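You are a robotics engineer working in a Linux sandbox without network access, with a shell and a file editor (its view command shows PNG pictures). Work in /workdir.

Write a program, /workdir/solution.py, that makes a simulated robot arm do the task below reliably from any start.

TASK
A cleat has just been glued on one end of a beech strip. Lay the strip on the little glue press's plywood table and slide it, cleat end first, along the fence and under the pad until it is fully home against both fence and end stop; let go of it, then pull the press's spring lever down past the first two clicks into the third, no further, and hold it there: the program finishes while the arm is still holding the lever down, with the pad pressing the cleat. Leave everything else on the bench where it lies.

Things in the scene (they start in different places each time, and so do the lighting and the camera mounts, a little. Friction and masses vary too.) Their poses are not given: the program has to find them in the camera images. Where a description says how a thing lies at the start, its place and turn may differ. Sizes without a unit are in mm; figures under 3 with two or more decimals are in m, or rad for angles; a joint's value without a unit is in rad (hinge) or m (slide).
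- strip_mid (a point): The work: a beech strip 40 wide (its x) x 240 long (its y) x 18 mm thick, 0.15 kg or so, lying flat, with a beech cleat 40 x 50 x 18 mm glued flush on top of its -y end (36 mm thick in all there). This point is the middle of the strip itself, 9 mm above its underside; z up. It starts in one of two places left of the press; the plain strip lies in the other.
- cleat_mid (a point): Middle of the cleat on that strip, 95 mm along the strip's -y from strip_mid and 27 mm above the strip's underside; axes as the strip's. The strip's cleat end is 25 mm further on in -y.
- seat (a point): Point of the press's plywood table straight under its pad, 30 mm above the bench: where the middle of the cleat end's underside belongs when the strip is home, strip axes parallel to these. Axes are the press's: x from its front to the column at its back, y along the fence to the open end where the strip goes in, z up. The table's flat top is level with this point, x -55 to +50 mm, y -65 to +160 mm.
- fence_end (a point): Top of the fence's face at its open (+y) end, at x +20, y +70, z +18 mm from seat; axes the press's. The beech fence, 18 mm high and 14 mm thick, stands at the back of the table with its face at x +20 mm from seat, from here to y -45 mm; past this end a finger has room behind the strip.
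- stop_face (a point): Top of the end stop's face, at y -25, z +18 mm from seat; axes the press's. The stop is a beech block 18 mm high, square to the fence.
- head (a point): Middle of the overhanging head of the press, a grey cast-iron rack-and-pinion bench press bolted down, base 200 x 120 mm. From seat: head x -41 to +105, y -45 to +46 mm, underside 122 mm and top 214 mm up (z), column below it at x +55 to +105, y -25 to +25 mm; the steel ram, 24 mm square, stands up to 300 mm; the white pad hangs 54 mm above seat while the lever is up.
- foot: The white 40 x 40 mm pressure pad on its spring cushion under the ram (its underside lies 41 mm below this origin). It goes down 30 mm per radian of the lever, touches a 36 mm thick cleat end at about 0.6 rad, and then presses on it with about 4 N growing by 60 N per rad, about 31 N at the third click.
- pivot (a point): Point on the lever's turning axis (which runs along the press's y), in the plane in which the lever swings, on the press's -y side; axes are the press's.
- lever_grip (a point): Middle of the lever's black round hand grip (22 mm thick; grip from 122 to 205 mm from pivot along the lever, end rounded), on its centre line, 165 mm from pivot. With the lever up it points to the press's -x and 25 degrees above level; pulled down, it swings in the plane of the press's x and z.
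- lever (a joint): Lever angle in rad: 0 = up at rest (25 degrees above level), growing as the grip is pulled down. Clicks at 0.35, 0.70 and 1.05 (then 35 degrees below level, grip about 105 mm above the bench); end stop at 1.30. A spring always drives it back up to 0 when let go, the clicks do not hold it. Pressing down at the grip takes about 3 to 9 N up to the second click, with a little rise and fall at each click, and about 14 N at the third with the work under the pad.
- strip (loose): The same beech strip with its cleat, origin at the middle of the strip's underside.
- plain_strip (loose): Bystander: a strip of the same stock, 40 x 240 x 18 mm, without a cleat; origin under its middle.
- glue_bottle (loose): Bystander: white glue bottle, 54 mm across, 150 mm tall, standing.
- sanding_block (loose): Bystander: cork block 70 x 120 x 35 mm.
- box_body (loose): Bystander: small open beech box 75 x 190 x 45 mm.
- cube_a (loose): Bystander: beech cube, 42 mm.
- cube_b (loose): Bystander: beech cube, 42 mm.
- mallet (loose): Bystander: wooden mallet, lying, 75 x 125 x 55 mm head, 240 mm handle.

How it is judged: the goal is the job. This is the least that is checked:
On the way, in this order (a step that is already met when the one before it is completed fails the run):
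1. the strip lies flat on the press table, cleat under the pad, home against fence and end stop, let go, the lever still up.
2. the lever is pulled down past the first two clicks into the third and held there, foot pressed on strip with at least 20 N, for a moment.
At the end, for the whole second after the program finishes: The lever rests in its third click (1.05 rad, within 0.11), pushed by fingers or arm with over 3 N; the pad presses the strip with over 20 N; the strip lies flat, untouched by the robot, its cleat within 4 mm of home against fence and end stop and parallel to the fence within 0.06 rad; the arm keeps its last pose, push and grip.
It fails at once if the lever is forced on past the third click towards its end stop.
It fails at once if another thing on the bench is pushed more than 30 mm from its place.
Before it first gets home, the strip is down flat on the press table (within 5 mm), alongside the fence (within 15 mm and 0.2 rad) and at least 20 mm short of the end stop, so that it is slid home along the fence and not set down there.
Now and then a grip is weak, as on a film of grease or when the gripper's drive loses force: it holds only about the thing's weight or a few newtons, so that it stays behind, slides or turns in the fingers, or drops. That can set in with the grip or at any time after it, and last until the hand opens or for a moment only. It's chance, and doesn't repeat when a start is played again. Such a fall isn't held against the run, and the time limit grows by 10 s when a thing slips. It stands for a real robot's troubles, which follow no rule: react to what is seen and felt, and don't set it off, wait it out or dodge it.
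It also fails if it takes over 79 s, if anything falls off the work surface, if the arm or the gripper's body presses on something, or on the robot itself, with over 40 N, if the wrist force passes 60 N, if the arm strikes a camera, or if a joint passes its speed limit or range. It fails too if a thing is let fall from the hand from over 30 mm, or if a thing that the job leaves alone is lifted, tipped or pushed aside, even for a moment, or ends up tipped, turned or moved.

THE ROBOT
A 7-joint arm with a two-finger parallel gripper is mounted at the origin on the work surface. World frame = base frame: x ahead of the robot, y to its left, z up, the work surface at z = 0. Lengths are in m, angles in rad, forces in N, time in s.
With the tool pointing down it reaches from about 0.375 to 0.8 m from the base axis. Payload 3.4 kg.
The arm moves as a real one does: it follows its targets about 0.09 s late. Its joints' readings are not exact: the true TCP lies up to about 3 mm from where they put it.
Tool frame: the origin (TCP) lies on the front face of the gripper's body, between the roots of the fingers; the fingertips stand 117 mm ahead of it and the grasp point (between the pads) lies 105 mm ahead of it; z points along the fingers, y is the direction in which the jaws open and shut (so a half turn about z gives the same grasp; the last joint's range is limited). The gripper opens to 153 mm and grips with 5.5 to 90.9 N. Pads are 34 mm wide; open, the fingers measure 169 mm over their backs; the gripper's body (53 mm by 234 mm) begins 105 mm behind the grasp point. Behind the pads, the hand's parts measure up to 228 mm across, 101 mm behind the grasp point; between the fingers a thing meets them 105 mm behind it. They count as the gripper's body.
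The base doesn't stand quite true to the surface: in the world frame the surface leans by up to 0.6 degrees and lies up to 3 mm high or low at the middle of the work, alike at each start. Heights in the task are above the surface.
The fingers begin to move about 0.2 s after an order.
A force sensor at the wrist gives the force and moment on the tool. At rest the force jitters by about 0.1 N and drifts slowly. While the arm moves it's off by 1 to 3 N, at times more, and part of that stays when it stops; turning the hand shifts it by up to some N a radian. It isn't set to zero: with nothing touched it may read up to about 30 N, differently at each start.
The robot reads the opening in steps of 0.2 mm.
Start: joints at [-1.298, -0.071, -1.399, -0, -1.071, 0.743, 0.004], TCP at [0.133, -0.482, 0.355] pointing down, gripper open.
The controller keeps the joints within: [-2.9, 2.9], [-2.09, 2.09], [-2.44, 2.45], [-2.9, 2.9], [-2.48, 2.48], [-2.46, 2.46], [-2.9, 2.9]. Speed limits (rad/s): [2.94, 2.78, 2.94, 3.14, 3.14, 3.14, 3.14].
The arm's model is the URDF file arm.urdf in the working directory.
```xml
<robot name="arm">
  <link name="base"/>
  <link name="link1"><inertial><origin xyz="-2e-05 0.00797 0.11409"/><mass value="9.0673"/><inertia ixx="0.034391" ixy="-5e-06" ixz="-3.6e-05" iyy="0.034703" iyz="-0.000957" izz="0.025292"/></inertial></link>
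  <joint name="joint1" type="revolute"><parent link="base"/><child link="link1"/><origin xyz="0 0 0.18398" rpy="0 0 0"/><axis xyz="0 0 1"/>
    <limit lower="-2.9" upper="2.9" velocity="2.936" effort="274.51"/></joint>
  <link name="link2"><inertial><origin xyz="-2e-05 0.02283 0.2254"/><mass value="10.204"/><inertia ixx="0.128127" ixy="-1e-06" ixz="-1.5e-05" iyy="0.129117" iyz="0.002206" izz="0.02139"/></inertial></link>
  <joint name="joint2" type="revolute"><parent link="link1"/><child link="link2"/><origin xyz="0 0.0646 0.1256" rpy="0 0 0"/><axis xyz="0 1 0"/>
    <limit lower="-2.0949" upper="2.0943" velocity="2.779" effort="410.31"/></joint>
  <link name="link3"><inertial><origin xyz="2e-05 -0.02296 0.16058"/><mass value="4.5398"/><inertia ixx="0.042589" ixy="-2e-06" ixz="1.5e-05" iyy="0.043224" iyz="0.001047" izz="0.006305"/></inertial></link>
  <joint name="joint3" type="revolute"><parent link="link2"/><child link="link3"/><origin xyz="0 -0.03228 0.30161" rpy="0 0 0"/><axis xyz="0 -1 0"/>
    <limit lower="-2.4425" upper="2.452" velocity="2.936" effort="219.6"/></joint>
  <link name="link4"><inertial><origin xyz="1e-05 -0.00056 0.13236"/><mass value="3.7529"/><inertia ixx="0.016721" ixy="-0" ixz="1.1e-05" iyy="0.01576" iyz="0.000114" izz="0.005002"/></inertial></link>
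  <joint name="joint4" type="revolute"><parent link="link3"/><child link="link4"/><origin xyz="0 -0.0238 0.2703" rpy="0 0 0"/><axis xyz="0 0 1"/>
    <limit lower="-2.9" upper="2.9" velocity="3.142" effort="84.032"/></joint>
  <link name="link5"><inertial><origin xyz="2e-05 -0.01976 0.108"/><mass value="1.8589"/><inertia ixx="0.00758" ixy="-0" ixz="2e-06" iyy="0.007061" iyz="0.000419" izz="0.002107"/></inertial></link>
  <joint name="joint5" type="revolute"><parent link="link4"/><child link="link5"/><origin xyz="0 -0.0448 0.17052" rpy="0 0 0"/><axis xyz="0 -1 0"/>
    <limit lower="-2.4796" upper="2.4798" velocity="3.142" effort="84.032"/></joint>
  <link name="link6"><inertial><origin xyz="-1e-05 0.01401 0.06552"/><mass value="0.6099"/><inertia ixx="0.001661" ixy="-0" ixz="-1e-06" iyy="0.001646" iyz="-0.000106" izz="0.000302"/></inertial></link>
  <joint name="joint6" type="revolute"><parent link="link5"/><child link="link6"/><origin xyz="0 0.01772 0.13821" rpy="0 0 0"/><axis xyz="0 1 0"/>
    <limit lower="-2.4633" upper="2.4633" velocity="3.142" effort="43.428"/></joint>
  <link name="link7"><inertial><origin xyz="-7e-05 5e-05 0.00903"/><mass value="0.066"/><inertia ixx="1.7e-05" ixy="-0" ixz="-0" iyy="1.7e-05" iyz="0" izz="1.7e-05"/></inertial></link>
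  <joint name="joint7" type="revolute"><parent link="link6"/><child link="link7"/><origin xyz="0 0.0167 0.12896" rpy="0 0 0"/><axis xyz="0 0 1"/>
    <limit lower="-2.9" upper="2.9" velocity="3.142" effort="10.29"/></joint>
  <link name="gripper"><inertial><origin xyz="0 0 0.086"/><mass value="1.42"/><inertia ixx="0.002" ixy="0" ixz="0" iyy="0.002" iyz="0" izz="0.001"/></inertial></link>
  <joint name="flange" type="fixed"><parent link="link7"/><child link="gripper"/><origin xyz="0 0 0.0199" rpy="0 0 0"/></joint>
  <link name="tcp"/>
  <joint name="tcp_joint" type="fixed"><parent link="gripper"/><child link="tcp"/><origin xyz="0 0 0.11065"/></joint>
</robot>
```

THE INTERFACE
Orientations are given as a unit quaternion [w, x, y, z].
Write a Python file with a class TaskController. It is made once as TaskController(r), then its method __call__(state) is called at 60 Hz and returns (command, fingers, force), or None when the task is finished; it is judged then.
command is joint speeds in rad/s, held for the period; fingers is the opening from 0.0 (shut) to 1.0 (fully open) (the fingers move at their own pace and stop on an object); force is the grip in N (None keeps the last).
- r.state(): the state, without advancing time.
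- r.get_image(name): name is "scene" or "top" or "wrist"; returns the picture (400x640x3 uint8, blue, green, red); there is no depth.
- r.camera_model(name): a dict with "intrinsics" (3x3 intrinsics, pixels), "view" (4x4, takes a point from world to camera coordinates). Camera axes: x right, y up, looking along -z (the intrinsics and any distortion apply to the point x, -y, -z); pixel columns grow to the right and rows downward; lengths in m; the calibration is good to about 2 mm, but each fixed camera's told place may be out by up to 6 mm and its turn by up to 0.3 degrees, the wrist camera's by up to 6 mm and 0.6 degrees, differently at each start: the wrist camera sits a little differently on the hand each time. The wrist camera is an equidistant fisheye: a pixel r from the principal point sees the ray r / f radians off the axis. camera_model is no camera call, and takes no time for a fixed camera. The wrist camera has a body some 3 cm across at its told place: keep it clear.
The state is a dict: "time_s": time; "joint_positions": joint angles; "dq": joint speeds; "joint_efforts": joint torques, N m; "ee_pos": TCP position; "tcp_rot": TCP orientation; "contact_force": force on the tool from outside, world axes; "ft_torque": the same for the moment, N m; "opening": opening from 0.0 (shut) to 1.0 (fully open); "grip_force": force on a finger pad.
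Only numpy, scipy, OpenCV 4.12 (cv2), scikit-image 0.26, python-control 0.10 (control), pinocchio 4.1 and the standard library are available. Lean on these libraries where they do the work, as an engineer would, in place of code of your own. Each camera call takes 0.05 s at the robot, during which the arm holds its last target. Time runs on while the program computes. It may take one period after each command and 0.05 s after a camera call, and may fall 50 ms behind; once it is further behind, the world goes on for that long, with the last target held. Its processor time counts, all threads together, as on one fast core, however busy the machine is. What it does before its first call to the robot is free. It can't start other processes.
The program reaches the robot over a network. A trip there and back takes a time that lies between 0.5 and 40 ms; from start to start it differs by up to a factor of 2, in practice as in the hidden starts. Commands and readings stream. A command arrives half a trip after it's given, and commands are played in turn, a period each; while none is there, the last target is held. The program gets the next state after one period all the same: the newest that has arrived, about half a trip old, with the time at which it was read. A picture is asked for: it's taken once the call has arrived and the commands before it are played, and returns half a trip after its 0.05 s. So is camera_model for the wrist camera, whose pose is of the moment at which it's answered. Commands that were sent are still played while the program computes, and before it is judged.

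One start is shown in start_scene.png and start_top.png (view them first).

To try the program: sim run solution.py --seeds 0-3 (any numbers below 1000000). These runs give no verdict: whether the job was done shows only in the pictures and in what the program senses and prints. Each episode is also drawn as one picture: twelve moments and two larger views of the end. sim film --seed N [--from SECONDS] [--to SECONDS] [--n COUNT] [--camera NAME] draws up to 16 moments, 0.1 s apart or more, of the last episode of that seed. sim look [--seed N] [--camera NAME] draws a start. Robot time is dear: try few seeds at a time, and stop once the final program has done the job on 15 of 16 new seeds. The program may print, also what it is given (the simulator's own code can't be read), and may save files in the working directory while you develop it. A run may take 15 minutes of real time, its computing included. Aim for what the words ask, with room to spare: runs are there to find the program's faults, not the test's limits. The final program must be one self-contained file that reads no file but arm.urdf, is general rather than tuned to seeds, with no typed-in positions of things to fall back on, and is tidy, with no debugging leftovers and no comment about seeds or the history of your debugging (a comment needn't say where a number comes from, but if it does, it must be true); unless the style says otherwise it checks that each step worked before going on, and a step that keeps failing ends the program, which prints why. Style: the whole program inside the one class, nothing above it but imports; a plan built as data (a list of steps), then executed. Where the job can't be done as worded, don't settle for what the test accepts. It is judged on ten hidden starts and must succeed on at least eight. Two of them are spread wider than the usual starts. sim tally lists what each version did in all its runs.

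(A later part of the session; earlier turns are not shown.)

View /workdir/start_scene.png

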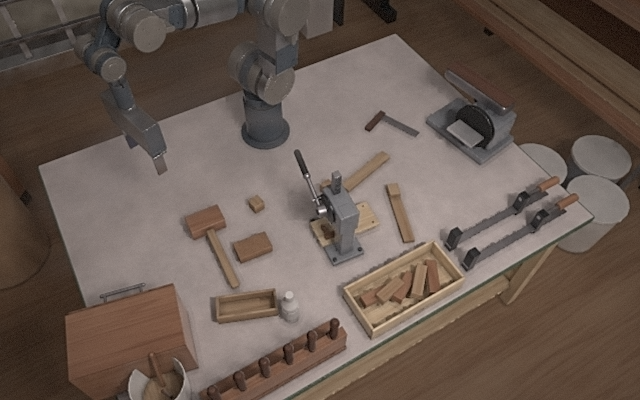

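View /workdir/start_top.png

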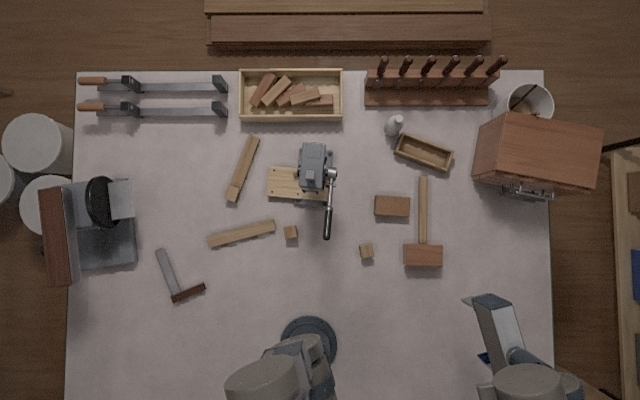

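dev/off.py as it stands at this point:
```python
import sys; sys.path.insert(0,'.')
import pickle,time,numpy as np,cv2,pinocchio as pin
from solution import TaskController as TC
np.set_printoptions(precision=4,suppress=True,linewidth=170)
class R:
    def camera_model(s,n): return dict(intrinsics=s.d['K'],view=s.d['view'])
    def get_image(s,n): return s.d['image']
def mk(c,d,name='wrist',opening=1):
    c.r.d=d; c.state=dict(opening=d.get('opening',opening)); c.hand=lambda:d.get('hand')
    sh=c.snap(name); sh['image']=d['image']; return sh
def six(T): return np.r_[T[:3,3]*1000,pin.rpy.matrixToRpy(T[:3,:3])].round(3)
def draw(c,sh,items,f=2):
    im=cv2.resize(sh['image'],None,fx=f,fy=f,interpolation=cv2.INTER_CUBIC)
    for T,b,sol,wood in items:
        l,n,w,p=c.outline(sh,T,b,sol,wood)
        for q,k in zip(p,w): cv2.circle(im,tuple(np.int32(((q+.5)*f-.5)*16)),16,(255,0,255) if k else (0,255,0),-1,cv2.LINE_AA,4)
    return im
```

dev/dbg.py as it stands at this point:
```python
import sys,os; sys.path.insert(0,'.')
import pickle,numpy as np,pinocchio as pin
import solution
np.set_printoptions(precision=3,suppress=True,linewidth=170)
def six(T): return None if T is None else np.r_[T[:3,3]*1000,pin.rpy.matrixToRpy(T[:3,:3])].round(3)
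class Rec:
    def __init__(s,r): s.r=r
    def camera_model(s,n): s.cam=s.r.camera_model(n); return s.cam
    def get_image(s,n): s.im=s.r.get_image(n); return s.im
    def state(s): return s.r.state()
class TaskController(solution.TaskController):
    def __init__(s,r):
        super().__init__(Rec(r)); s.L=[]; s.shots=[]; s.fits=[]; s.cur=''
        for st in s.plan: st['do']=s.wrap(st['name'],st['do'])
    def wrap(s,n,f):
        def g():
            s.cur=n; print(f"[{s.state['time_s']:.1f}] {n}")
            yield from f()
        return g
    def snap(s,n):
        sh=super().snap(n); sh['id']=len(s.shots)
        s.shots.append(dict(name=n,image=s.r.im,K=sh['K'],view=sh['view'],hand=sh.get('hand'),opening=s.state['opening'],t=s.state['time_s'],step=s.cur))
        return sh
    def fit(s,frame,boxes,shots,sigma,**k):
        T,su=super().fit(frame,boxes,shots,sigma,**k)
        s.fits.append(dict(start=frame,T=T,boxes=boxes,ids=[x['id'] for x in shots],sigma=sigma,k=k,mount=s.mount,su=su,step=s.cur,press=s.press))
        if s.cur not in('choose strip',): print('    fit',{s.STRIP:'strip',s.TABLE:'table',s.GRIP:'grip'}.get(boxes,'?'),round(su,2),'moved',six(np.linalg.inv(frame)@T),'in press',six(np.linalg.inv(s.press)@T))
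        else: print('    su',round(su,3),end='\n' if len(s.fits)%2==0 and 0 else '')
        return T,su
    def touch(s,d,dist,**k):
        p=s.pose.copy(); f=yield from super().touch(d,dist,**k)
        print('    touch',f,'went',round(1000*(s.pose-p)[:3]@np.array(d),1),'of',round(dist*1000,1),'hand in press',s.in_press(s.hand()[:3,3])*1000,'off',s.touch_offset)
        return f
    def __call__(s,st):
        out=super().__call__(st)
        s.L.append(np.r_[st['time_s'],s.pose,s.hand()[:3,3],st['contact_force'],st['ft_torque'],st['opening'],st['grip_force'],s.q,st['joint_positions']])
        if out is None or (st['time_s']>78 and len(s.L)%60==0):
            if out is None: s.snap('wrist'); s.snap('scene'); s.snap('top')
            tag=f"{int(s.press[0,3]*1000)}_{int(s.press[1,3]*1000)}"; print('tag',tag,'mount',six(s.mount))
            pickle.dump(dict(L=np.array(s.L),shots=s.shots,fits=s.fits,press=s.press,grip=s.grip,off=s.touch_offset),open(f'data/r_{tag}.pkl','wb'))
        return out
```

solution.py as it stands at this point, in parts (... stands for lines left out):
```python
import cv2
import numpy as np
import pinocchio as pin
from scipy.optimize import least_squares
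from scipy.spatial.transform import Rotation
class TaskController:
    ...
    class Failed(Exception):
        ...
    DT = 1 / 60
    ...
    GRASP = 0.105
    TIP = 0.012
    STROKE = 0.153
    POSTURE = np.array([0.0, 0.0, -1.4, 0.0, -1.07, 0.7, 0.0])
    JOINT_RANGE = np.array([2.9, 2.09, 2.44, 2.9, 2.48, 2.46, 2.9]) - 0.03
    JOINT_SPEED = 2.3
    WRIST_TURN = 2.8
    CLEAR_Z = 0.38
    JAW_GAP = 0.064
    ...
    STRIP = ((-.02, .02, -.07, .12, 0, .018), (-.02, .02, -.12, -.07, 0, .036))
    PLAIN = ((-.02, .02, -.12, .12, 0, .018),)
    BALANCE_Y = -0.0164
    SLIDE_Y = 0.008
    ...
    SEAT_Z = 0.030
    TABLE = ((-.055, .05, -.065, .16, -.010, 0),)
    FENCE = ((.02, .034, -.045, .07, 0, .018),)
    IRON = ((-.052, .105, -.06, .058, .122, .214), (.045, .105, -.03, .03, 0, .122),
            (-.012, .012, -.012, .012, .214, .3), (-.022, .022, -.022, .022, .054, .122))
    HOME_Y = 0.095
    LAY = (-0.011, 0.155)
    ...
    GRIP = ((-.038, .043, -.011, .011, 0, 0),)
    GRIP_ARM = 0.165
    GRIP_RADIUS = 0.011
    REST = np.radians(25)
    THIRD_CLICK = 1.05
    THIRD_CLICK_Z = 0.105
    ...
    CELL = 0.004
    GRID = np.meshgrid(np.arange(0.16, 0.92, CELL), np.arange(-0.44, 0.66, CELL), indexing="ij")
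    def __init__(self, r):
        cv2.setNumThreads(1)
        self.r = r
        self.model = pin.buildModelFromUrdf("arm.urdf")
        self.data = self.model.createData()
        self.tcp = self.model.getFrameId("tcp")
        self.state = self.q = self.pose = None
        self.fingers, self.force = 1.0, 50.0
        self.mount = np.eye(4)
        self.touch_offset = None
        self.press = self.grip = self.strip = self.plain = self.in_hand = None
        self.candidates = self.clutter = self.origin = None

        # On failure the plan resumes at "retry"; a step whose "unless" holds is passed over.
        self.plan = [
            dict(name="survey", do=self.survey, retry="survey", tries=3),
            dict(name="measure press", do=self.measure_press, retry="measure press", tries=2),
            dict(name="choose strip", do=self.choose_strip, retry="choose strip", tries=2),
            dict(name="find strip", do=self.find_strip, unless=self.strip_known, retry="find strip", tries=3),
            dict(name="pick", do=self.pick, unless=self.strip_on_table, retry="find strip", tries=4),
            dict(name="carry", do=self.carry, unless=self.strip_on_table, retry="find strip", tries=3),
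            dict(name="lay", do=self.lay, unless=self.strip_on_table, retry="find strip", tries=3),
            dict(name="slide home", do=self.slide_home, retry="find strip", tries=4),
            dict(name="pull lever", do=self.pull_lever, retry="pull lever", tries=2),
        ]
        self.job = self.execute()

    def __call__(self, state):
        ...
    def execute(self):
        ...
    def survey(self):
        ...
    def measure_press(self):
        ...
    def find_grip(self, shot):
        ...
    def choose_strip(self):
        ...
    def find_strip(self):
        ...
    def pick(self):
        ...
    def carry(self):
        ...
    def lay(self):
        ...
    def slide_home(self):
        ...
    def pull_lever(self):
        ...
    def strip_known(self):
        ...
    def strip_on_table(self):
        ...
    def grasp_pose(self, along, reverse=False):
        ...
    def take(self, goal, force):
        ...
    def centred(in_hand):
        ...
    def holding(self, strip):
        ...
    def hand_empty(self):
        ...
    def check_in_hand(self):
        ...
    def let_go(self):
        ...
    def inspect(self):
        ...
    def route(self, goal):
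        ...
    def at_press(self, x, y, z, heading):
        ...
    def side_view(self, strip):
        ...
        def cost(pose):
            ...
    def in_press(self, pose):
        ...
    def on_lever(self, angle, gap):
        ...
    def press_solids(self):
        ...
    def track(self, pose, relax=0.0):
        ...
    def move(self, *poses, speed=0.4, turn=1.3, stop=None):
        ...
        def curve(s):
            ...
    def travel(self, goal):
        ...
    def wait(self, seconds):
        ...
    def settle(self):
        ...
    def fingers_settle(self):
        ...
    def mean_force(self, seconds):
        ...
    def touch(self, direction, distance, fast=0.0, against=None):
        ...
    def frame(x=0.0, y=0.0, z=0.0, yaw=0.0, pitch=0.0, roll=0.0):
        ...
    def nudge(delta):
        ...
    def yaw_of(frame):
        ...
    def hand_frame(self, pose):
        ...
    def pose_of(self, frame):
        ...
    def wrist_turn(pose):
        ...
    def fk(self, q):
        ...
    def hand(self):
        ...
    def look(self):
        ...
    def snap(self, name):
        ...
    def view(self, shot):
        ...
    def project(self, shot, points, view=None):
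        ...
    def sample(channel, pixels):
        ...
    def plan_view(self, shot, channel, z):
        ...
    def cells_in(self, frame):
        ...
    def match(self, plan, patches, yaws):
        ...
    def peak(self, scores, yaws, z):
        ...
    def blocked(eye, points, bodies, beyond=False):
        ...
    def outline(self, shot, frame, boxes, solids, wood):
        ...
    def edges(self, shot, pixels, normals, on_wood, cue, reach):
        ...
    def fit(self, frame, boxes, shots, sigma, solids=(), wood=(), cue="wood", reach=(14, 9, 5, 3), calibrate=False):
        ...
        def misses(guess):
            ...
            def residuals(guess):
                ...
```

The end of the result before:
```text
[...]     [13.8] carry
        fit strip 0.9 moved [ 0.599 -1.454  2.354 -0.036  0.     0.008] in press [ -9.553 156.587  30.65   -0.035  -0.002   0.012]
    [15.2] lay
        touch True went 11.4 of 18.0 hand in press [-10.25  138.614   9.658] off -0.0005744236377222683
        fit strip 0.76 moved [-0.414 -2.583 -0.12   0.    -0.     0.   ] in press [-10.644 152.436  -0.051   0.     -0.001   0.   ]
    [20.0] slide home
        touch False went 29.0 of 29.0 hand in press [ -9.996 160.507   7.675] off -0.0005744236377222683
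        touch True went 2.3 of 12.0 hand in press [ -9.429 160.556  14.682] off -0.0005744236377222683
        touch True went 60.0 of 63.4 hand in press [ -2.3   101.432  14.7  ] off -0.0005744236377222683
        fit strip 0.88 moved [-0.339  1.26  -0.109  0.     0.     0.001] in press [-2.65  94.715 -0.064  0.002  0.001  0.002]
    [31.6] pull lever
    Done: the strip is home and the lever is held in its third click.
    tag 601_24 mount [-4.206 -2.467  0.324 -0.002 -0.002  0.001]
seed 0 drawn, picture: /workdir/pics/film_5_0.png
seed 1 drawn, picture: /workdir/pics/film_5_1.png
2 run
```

```bash
cd /workdir; cat > dev/show.py <<'E'
import sys; sys.path.insert(0,'dev')
from off import *
D=pickle.load(open(f'data/r_{sys.argv[1]}.pkl','rb')); c=TC(R()); ims=[]
ids=[int(a) for a in sys.argv[2:]] or [i for i,d in enumerate(D['shots']) if d['name']=='wrist' and d['step']!='measure press']
for i in ids:
    d=D['shots'][i]; sh=mk(c,d); F=[f for f in D['fits'] if i in f['ids']]
    if F: c.mount=F[-1]['mount']
    if d['step'] in('choose strip','find strip') and F: F=[max(F,key=lambda f:f['su']*(f['boxes']==c.STRIP))]
    im=draw(c,sh,[(f['T'],f['boxes'],f['k'].get('solids',[]),f['k'].get('wood',[])) for f in F])
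    im=im[:650,400:920].copy() if d['step'] not in('choose strip','find strip') else cv2.copyMakeBorder(cv2.resize(im,(520,325),interpolation=cv2.INTER_AREA),0,325,0,0,0)
    cv2.putText(im,f"{i} {d['step']} {d['t']:.1f}",(5,20),0,.7,(0,0,255),2); ims.append(im)
ims=ims[:8]
while len(ims)%4: ims.append(0*ims[0])
cv2.imwrite('m.png',np.vstack([np.hstack(ims[i:i+4]) for i in range(0,len(ims),4)]))
E
cat > dev/plot.py <<'E'
import sys,pickle,numpy as np,cv2
D=pickle.load(open(f'data/r_{sys.argv[1]}.pkl','rb')); L=D['L']; t0,t1=map(float,sys.argv[2:4]); L=L[(L[:,0]>=t0)&(L[:,0]<=t1)]; P=D['press']
Rm=P[:3,:3]; W=1500
def panel(Y,title,H=260):
    im=np.full((H,W,3),255,np.uint8); lo,hi=Y.min(),Y.max()+1e-9
    X=(L[:,0]-t0)/(t1-t0)*(W-70)+60
    for t in np.arange(np.ceil(t0),t1): x=int((t-t0)/(t1-t0)*(W-70)+60); cv2.line(im,(x,0),(x,H),(225,)*3); cv2.putText(im,str(int(t)),(x,H-3),0,.4,(0,0,0))
    for v in np.linspace(lo,hi,6): y=int(H-15-(v-lo)/(hi-lo)*(H-30)); cv2.line(im,(55,y),(W,y),(225,)*3); cv2.putText(im,f'{v:.2f}',(0,y+4),0,.4,(0,0,0))
    for k in range(Y.shape[1]): cv2.polylines(im,[np.int32(np.c_[X,H-15-(Y[:,k]-lo)/(hi-lo)*(H-30)])],False,[(0,0,255),(0,160,0),(255,0,0)][k],1,cv2.LINE_AA)
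    cv2.putText(im,title,(70,14),0,.5,(0,0,0)); return im
cv2.imwrite('p.png',np.vstack([panel((L[:,7:10]-P[:3,3])@Rm*1000,'hand in press'),panel(np.clip((L[:,7:10]-L[:,1:4])@Rm*1000,-5,5),'meas-target'),panel((L[:,10:13]-L[0,10:13])@Rm,'force',320),panel((L[:,13:16]-L[0,13:16])@Rm,'torque',200),panel(np.c_[L[:,16]*153,L[:,17]],'opening, grip',160)]))
E
python3 dev/show.py 541_-204; python3 dev/plot.py 541_-204 23 43; cp p.png p0.png; python3 dev/plot.py 601_24 21 42
```

View /workdir/m.png

View /workdir/p0.png

View /workdir/p.png

View /workdir/pics/film_5_1.png

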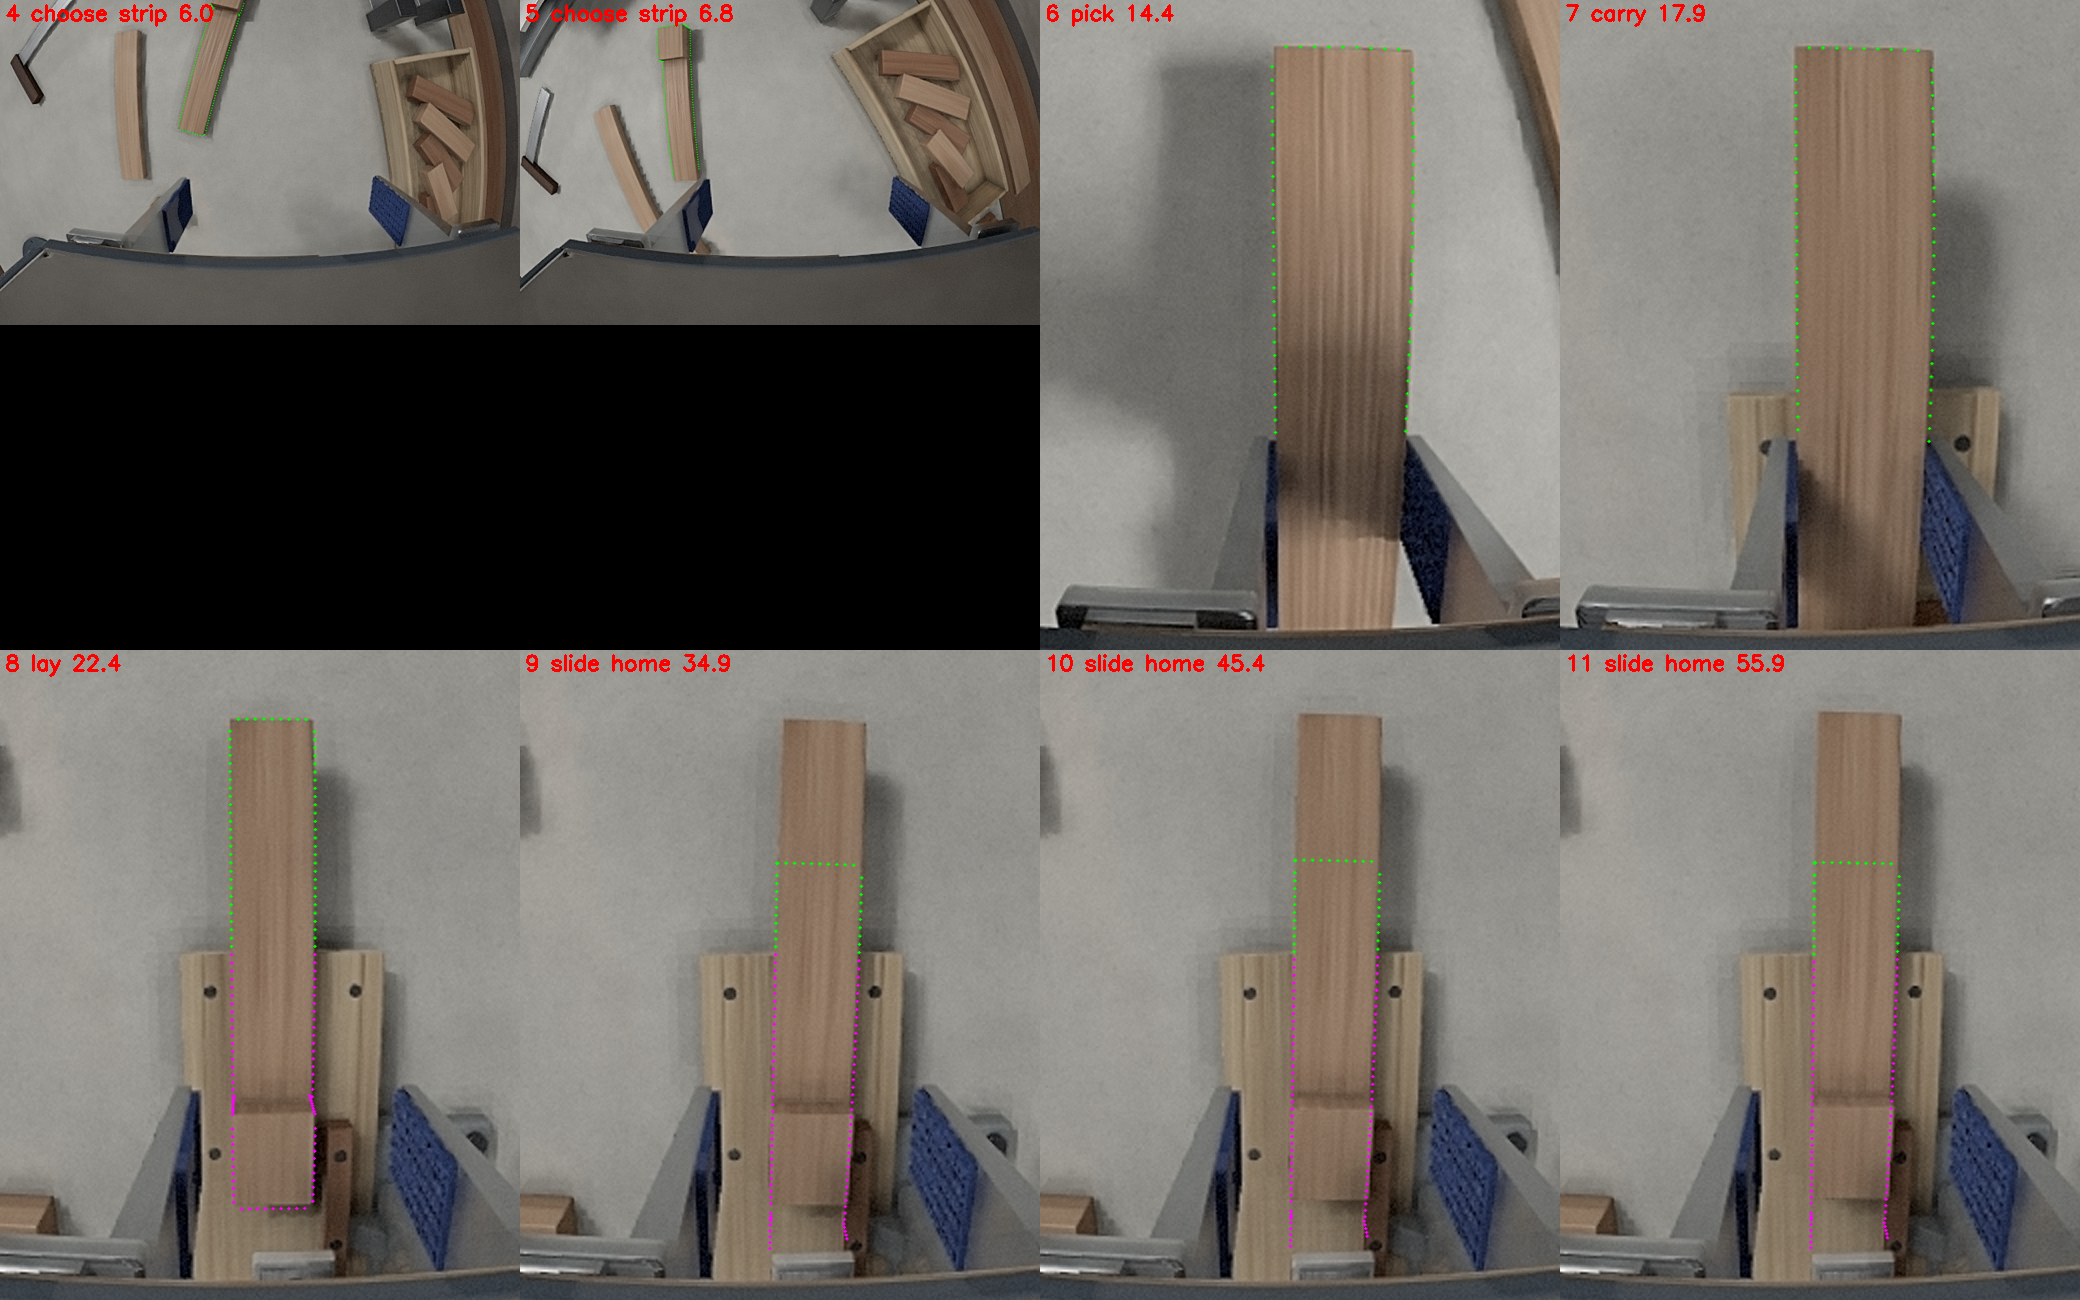

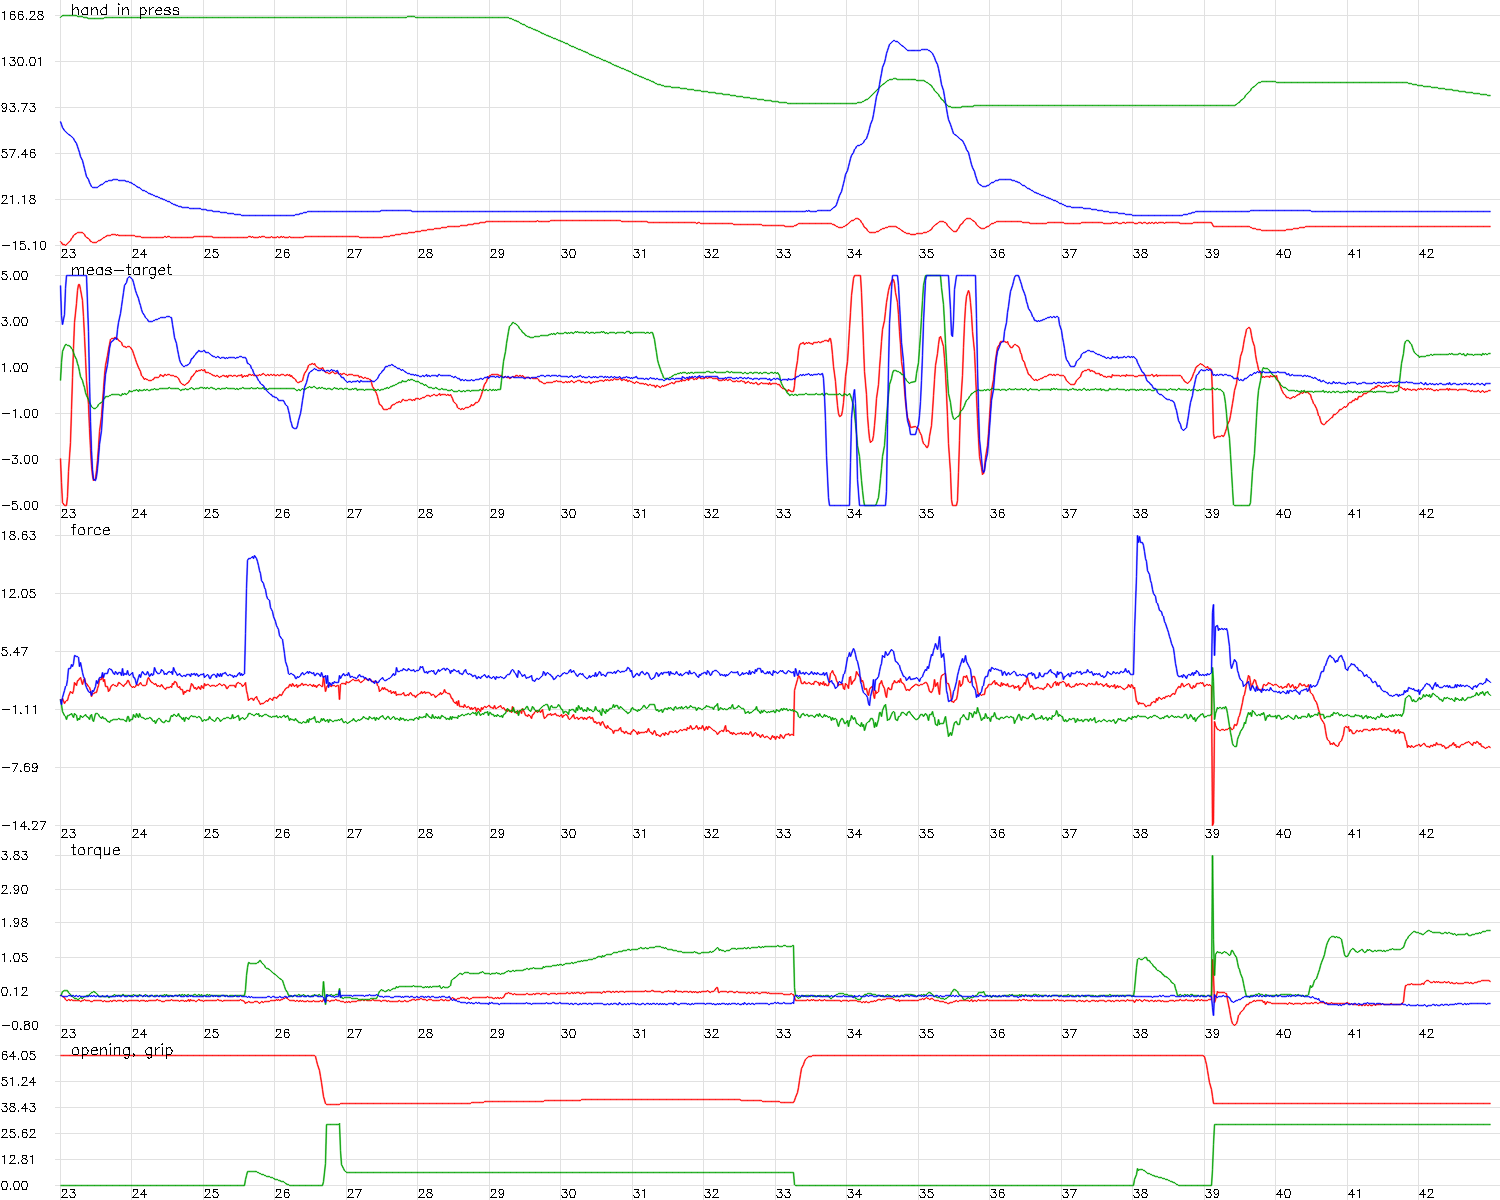

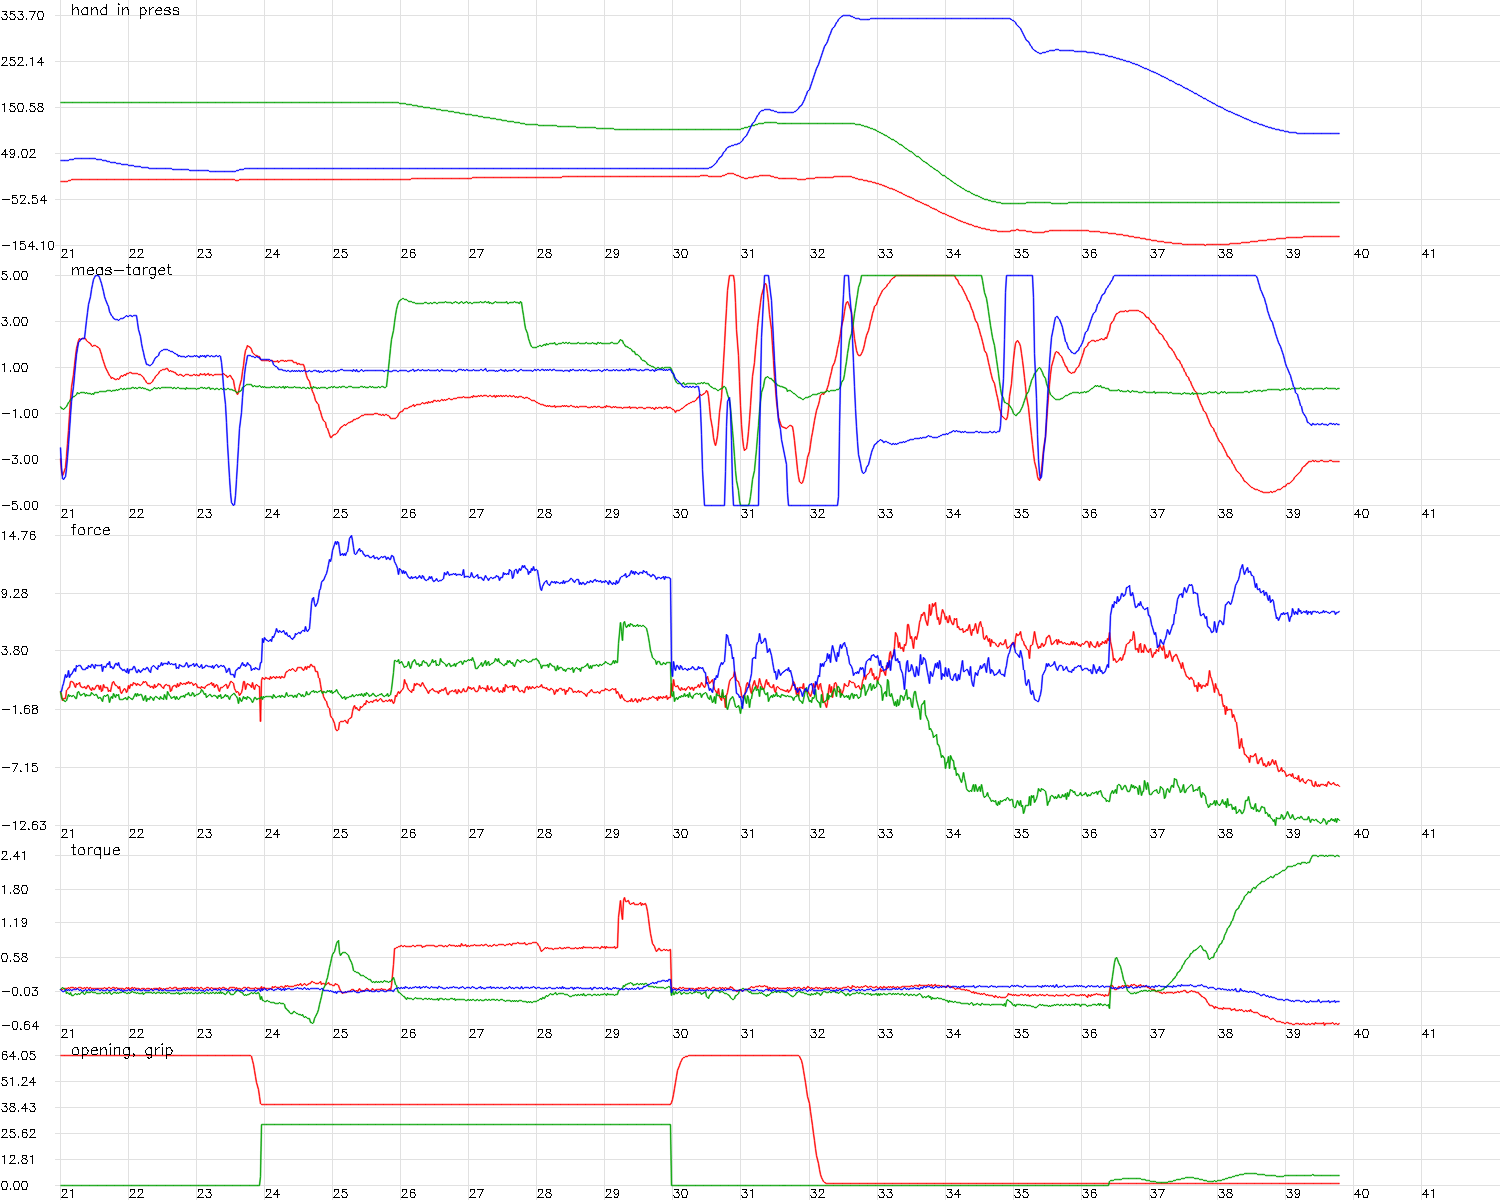

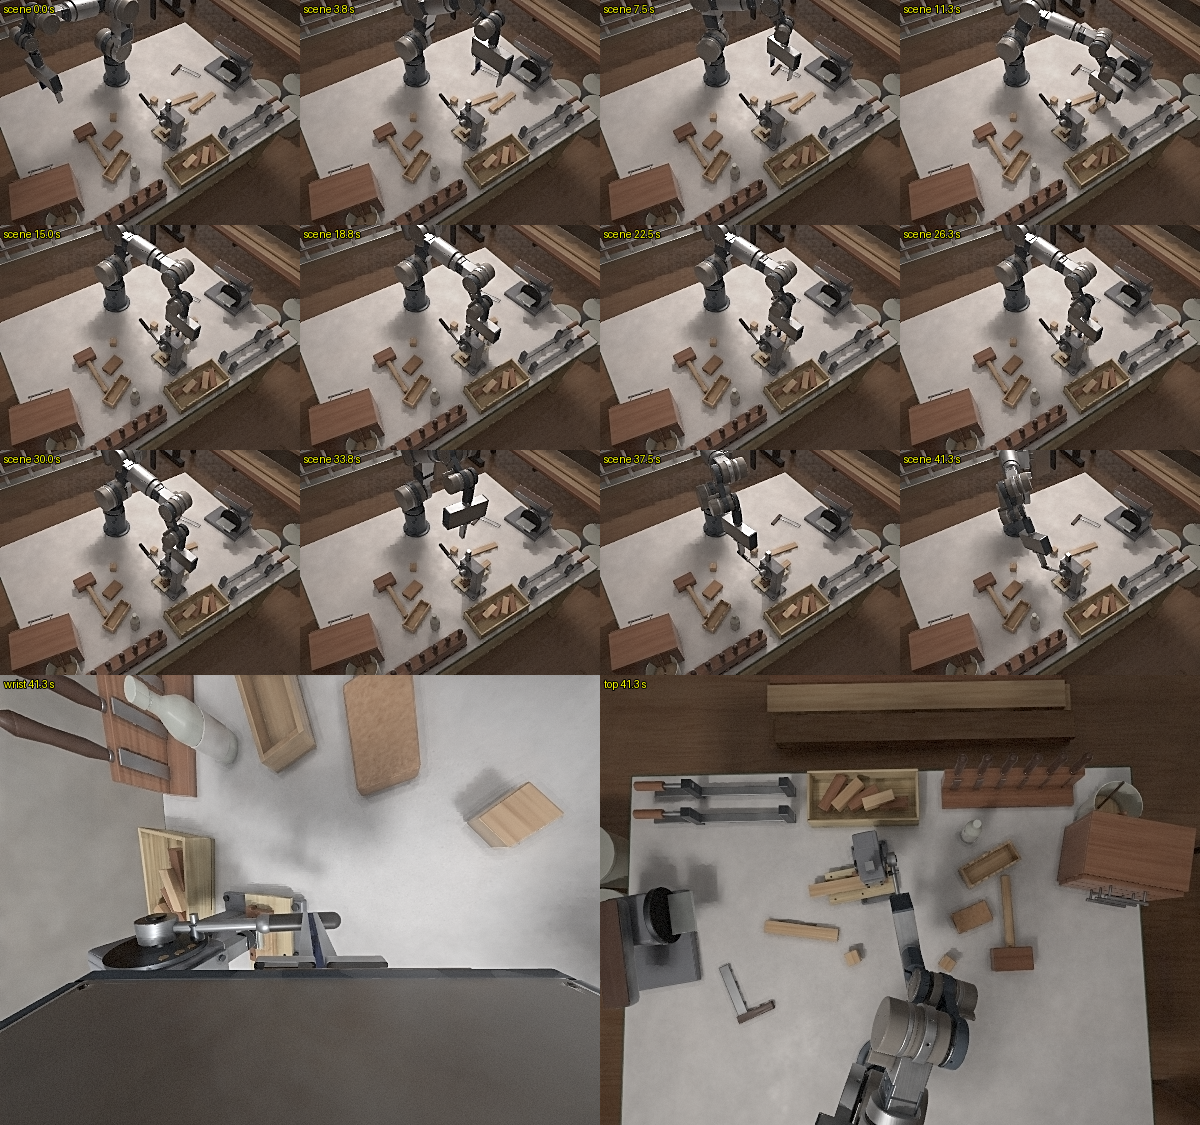

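```bash
cd /workdir; cat > dev/lev.py <<'E'
import sys; sys.path.insert(0,'dev')
from off import *
from scipy.signal import find_peaks
from scipy.ndimage import gaussian_filter1d
for tag in sys.argv[1:]:
    D=pickle.load(open(f'data/r_{tag}.pkl','rb')); L=D['L']; c=TC(R())
    pv=D['grip']@c.frame(x=.165); pv[2,3]+=D['off']; i0=np.where(L[:,16]>.05)[0][-1]; L=L[i0:]
    tip=np.array([(c.fk(q)@[0,0,.012,1]) for q in L[:,25:32]]); t=tip@np.linalg.inv(pv).T
    r=np.hypot(t[:,0],t[:,2]); ang=np.arctan2(-t[:,2],-t[:,0])+np.arcsin(.011/r)
    k=np.where((ang>-.08)&(abs(t[:,1])<.01))[0]; F=(L[k,10:13]-L[k[:5],10:13].mean(0))@pv[:3,:3]; a=ang[k]
    N=gaussian_filter1d(F[:,0]*-np.sin(a)+F[:,2]*np.cos(a),2)
    p,_=find_peaks(N,prominence=.8); q,_=find_peaks(-N,prominence=.8)
    print(tag,'first',a[np.argmax(N>2.5)].round(3),'peaks',a[p].round(2),'dips',a[q].round(2),'end',a[-1].round(3),'N',N[-1].round(1),'along',(F[-1,0]*np.cos(a[-1])+F[-1,2]*np.sin(a[-1])).round(1),'r',r[-1].round(4))
    if len(sys.argv)==2: print(np.c_[a,N][::6].T.round(2))
    if D['shots'][-2]['name']=='scene':
        sh=mk(c,D['shots'][-2],'scene'); sw=mk(c,D['shots'][-3]); c.mount=D['fits'][-1]['mount']; out=[]
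        for s,d in((sh,D['shots'][-2]),(sw,D['shots'][-3])):
            im=cv2.resize(d['image'],None,fx=4,fy=4,interpolation=cv2.INTER_CUBIC)
            for A,col in((.94,(255,0,0)),(1.05,(0,255,0)),(1.16,(0,0,255))):
                P=np.array([pv@c.frame(pitch=-A)@[-x,0,0,1] for x in(0,.1,.205)])[:,:3]; uv=(c.project(s,P)+.5)*4
                cv2.polylines(im,[np.int32(uv)],False,col,1,cv2.LINE_AA)
            x,y=np.int32(uv[1]); out.append(im[max(y-300,0):max(y-300,0)+600,max(x-400,0):max(x-400,0)+800])
        cv2.imwrite('m.png',np.hstack(out))
E
python3 dev/lev.py 601_24
```

View /workdir/m.png

```text
601_24 first -0.079 peaks [0.07 0.46 0.85] dips [0.25 0.61 0.99] end 1.047 N 14.2 along -6.1 r 0.1689
[[-0.08 -0.06 -0.07 -0.06 -0.04 -0.01  0.02  0.05  0.08  0.12  0.16  0.21  0.25  0.3   0.35  0.39  0.44  0.49  0.54  0.59  0.64  0.68  0.73  0.77  0.81  0.85  0.89
   0.92  0.95  0.98  1.    1.02  1.03  1.04  1.05  1.05  1.05  1.05  1.05]
 [-0.03  1.58  2.42  2.44  2.77  6.81  8.13  9.21  9.32  8.42  7.99  6.4   5.13  5.84  7.29  9.61 10.4  10.41  8.7   7.6   7.3   8.26 10.26 11.97 14.67 15.25 14.49
  14.05 13.81 12.85 13.05 13.31 13.79 14.   14.02 14.25 14.25 14.16 14.2 ]]
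```

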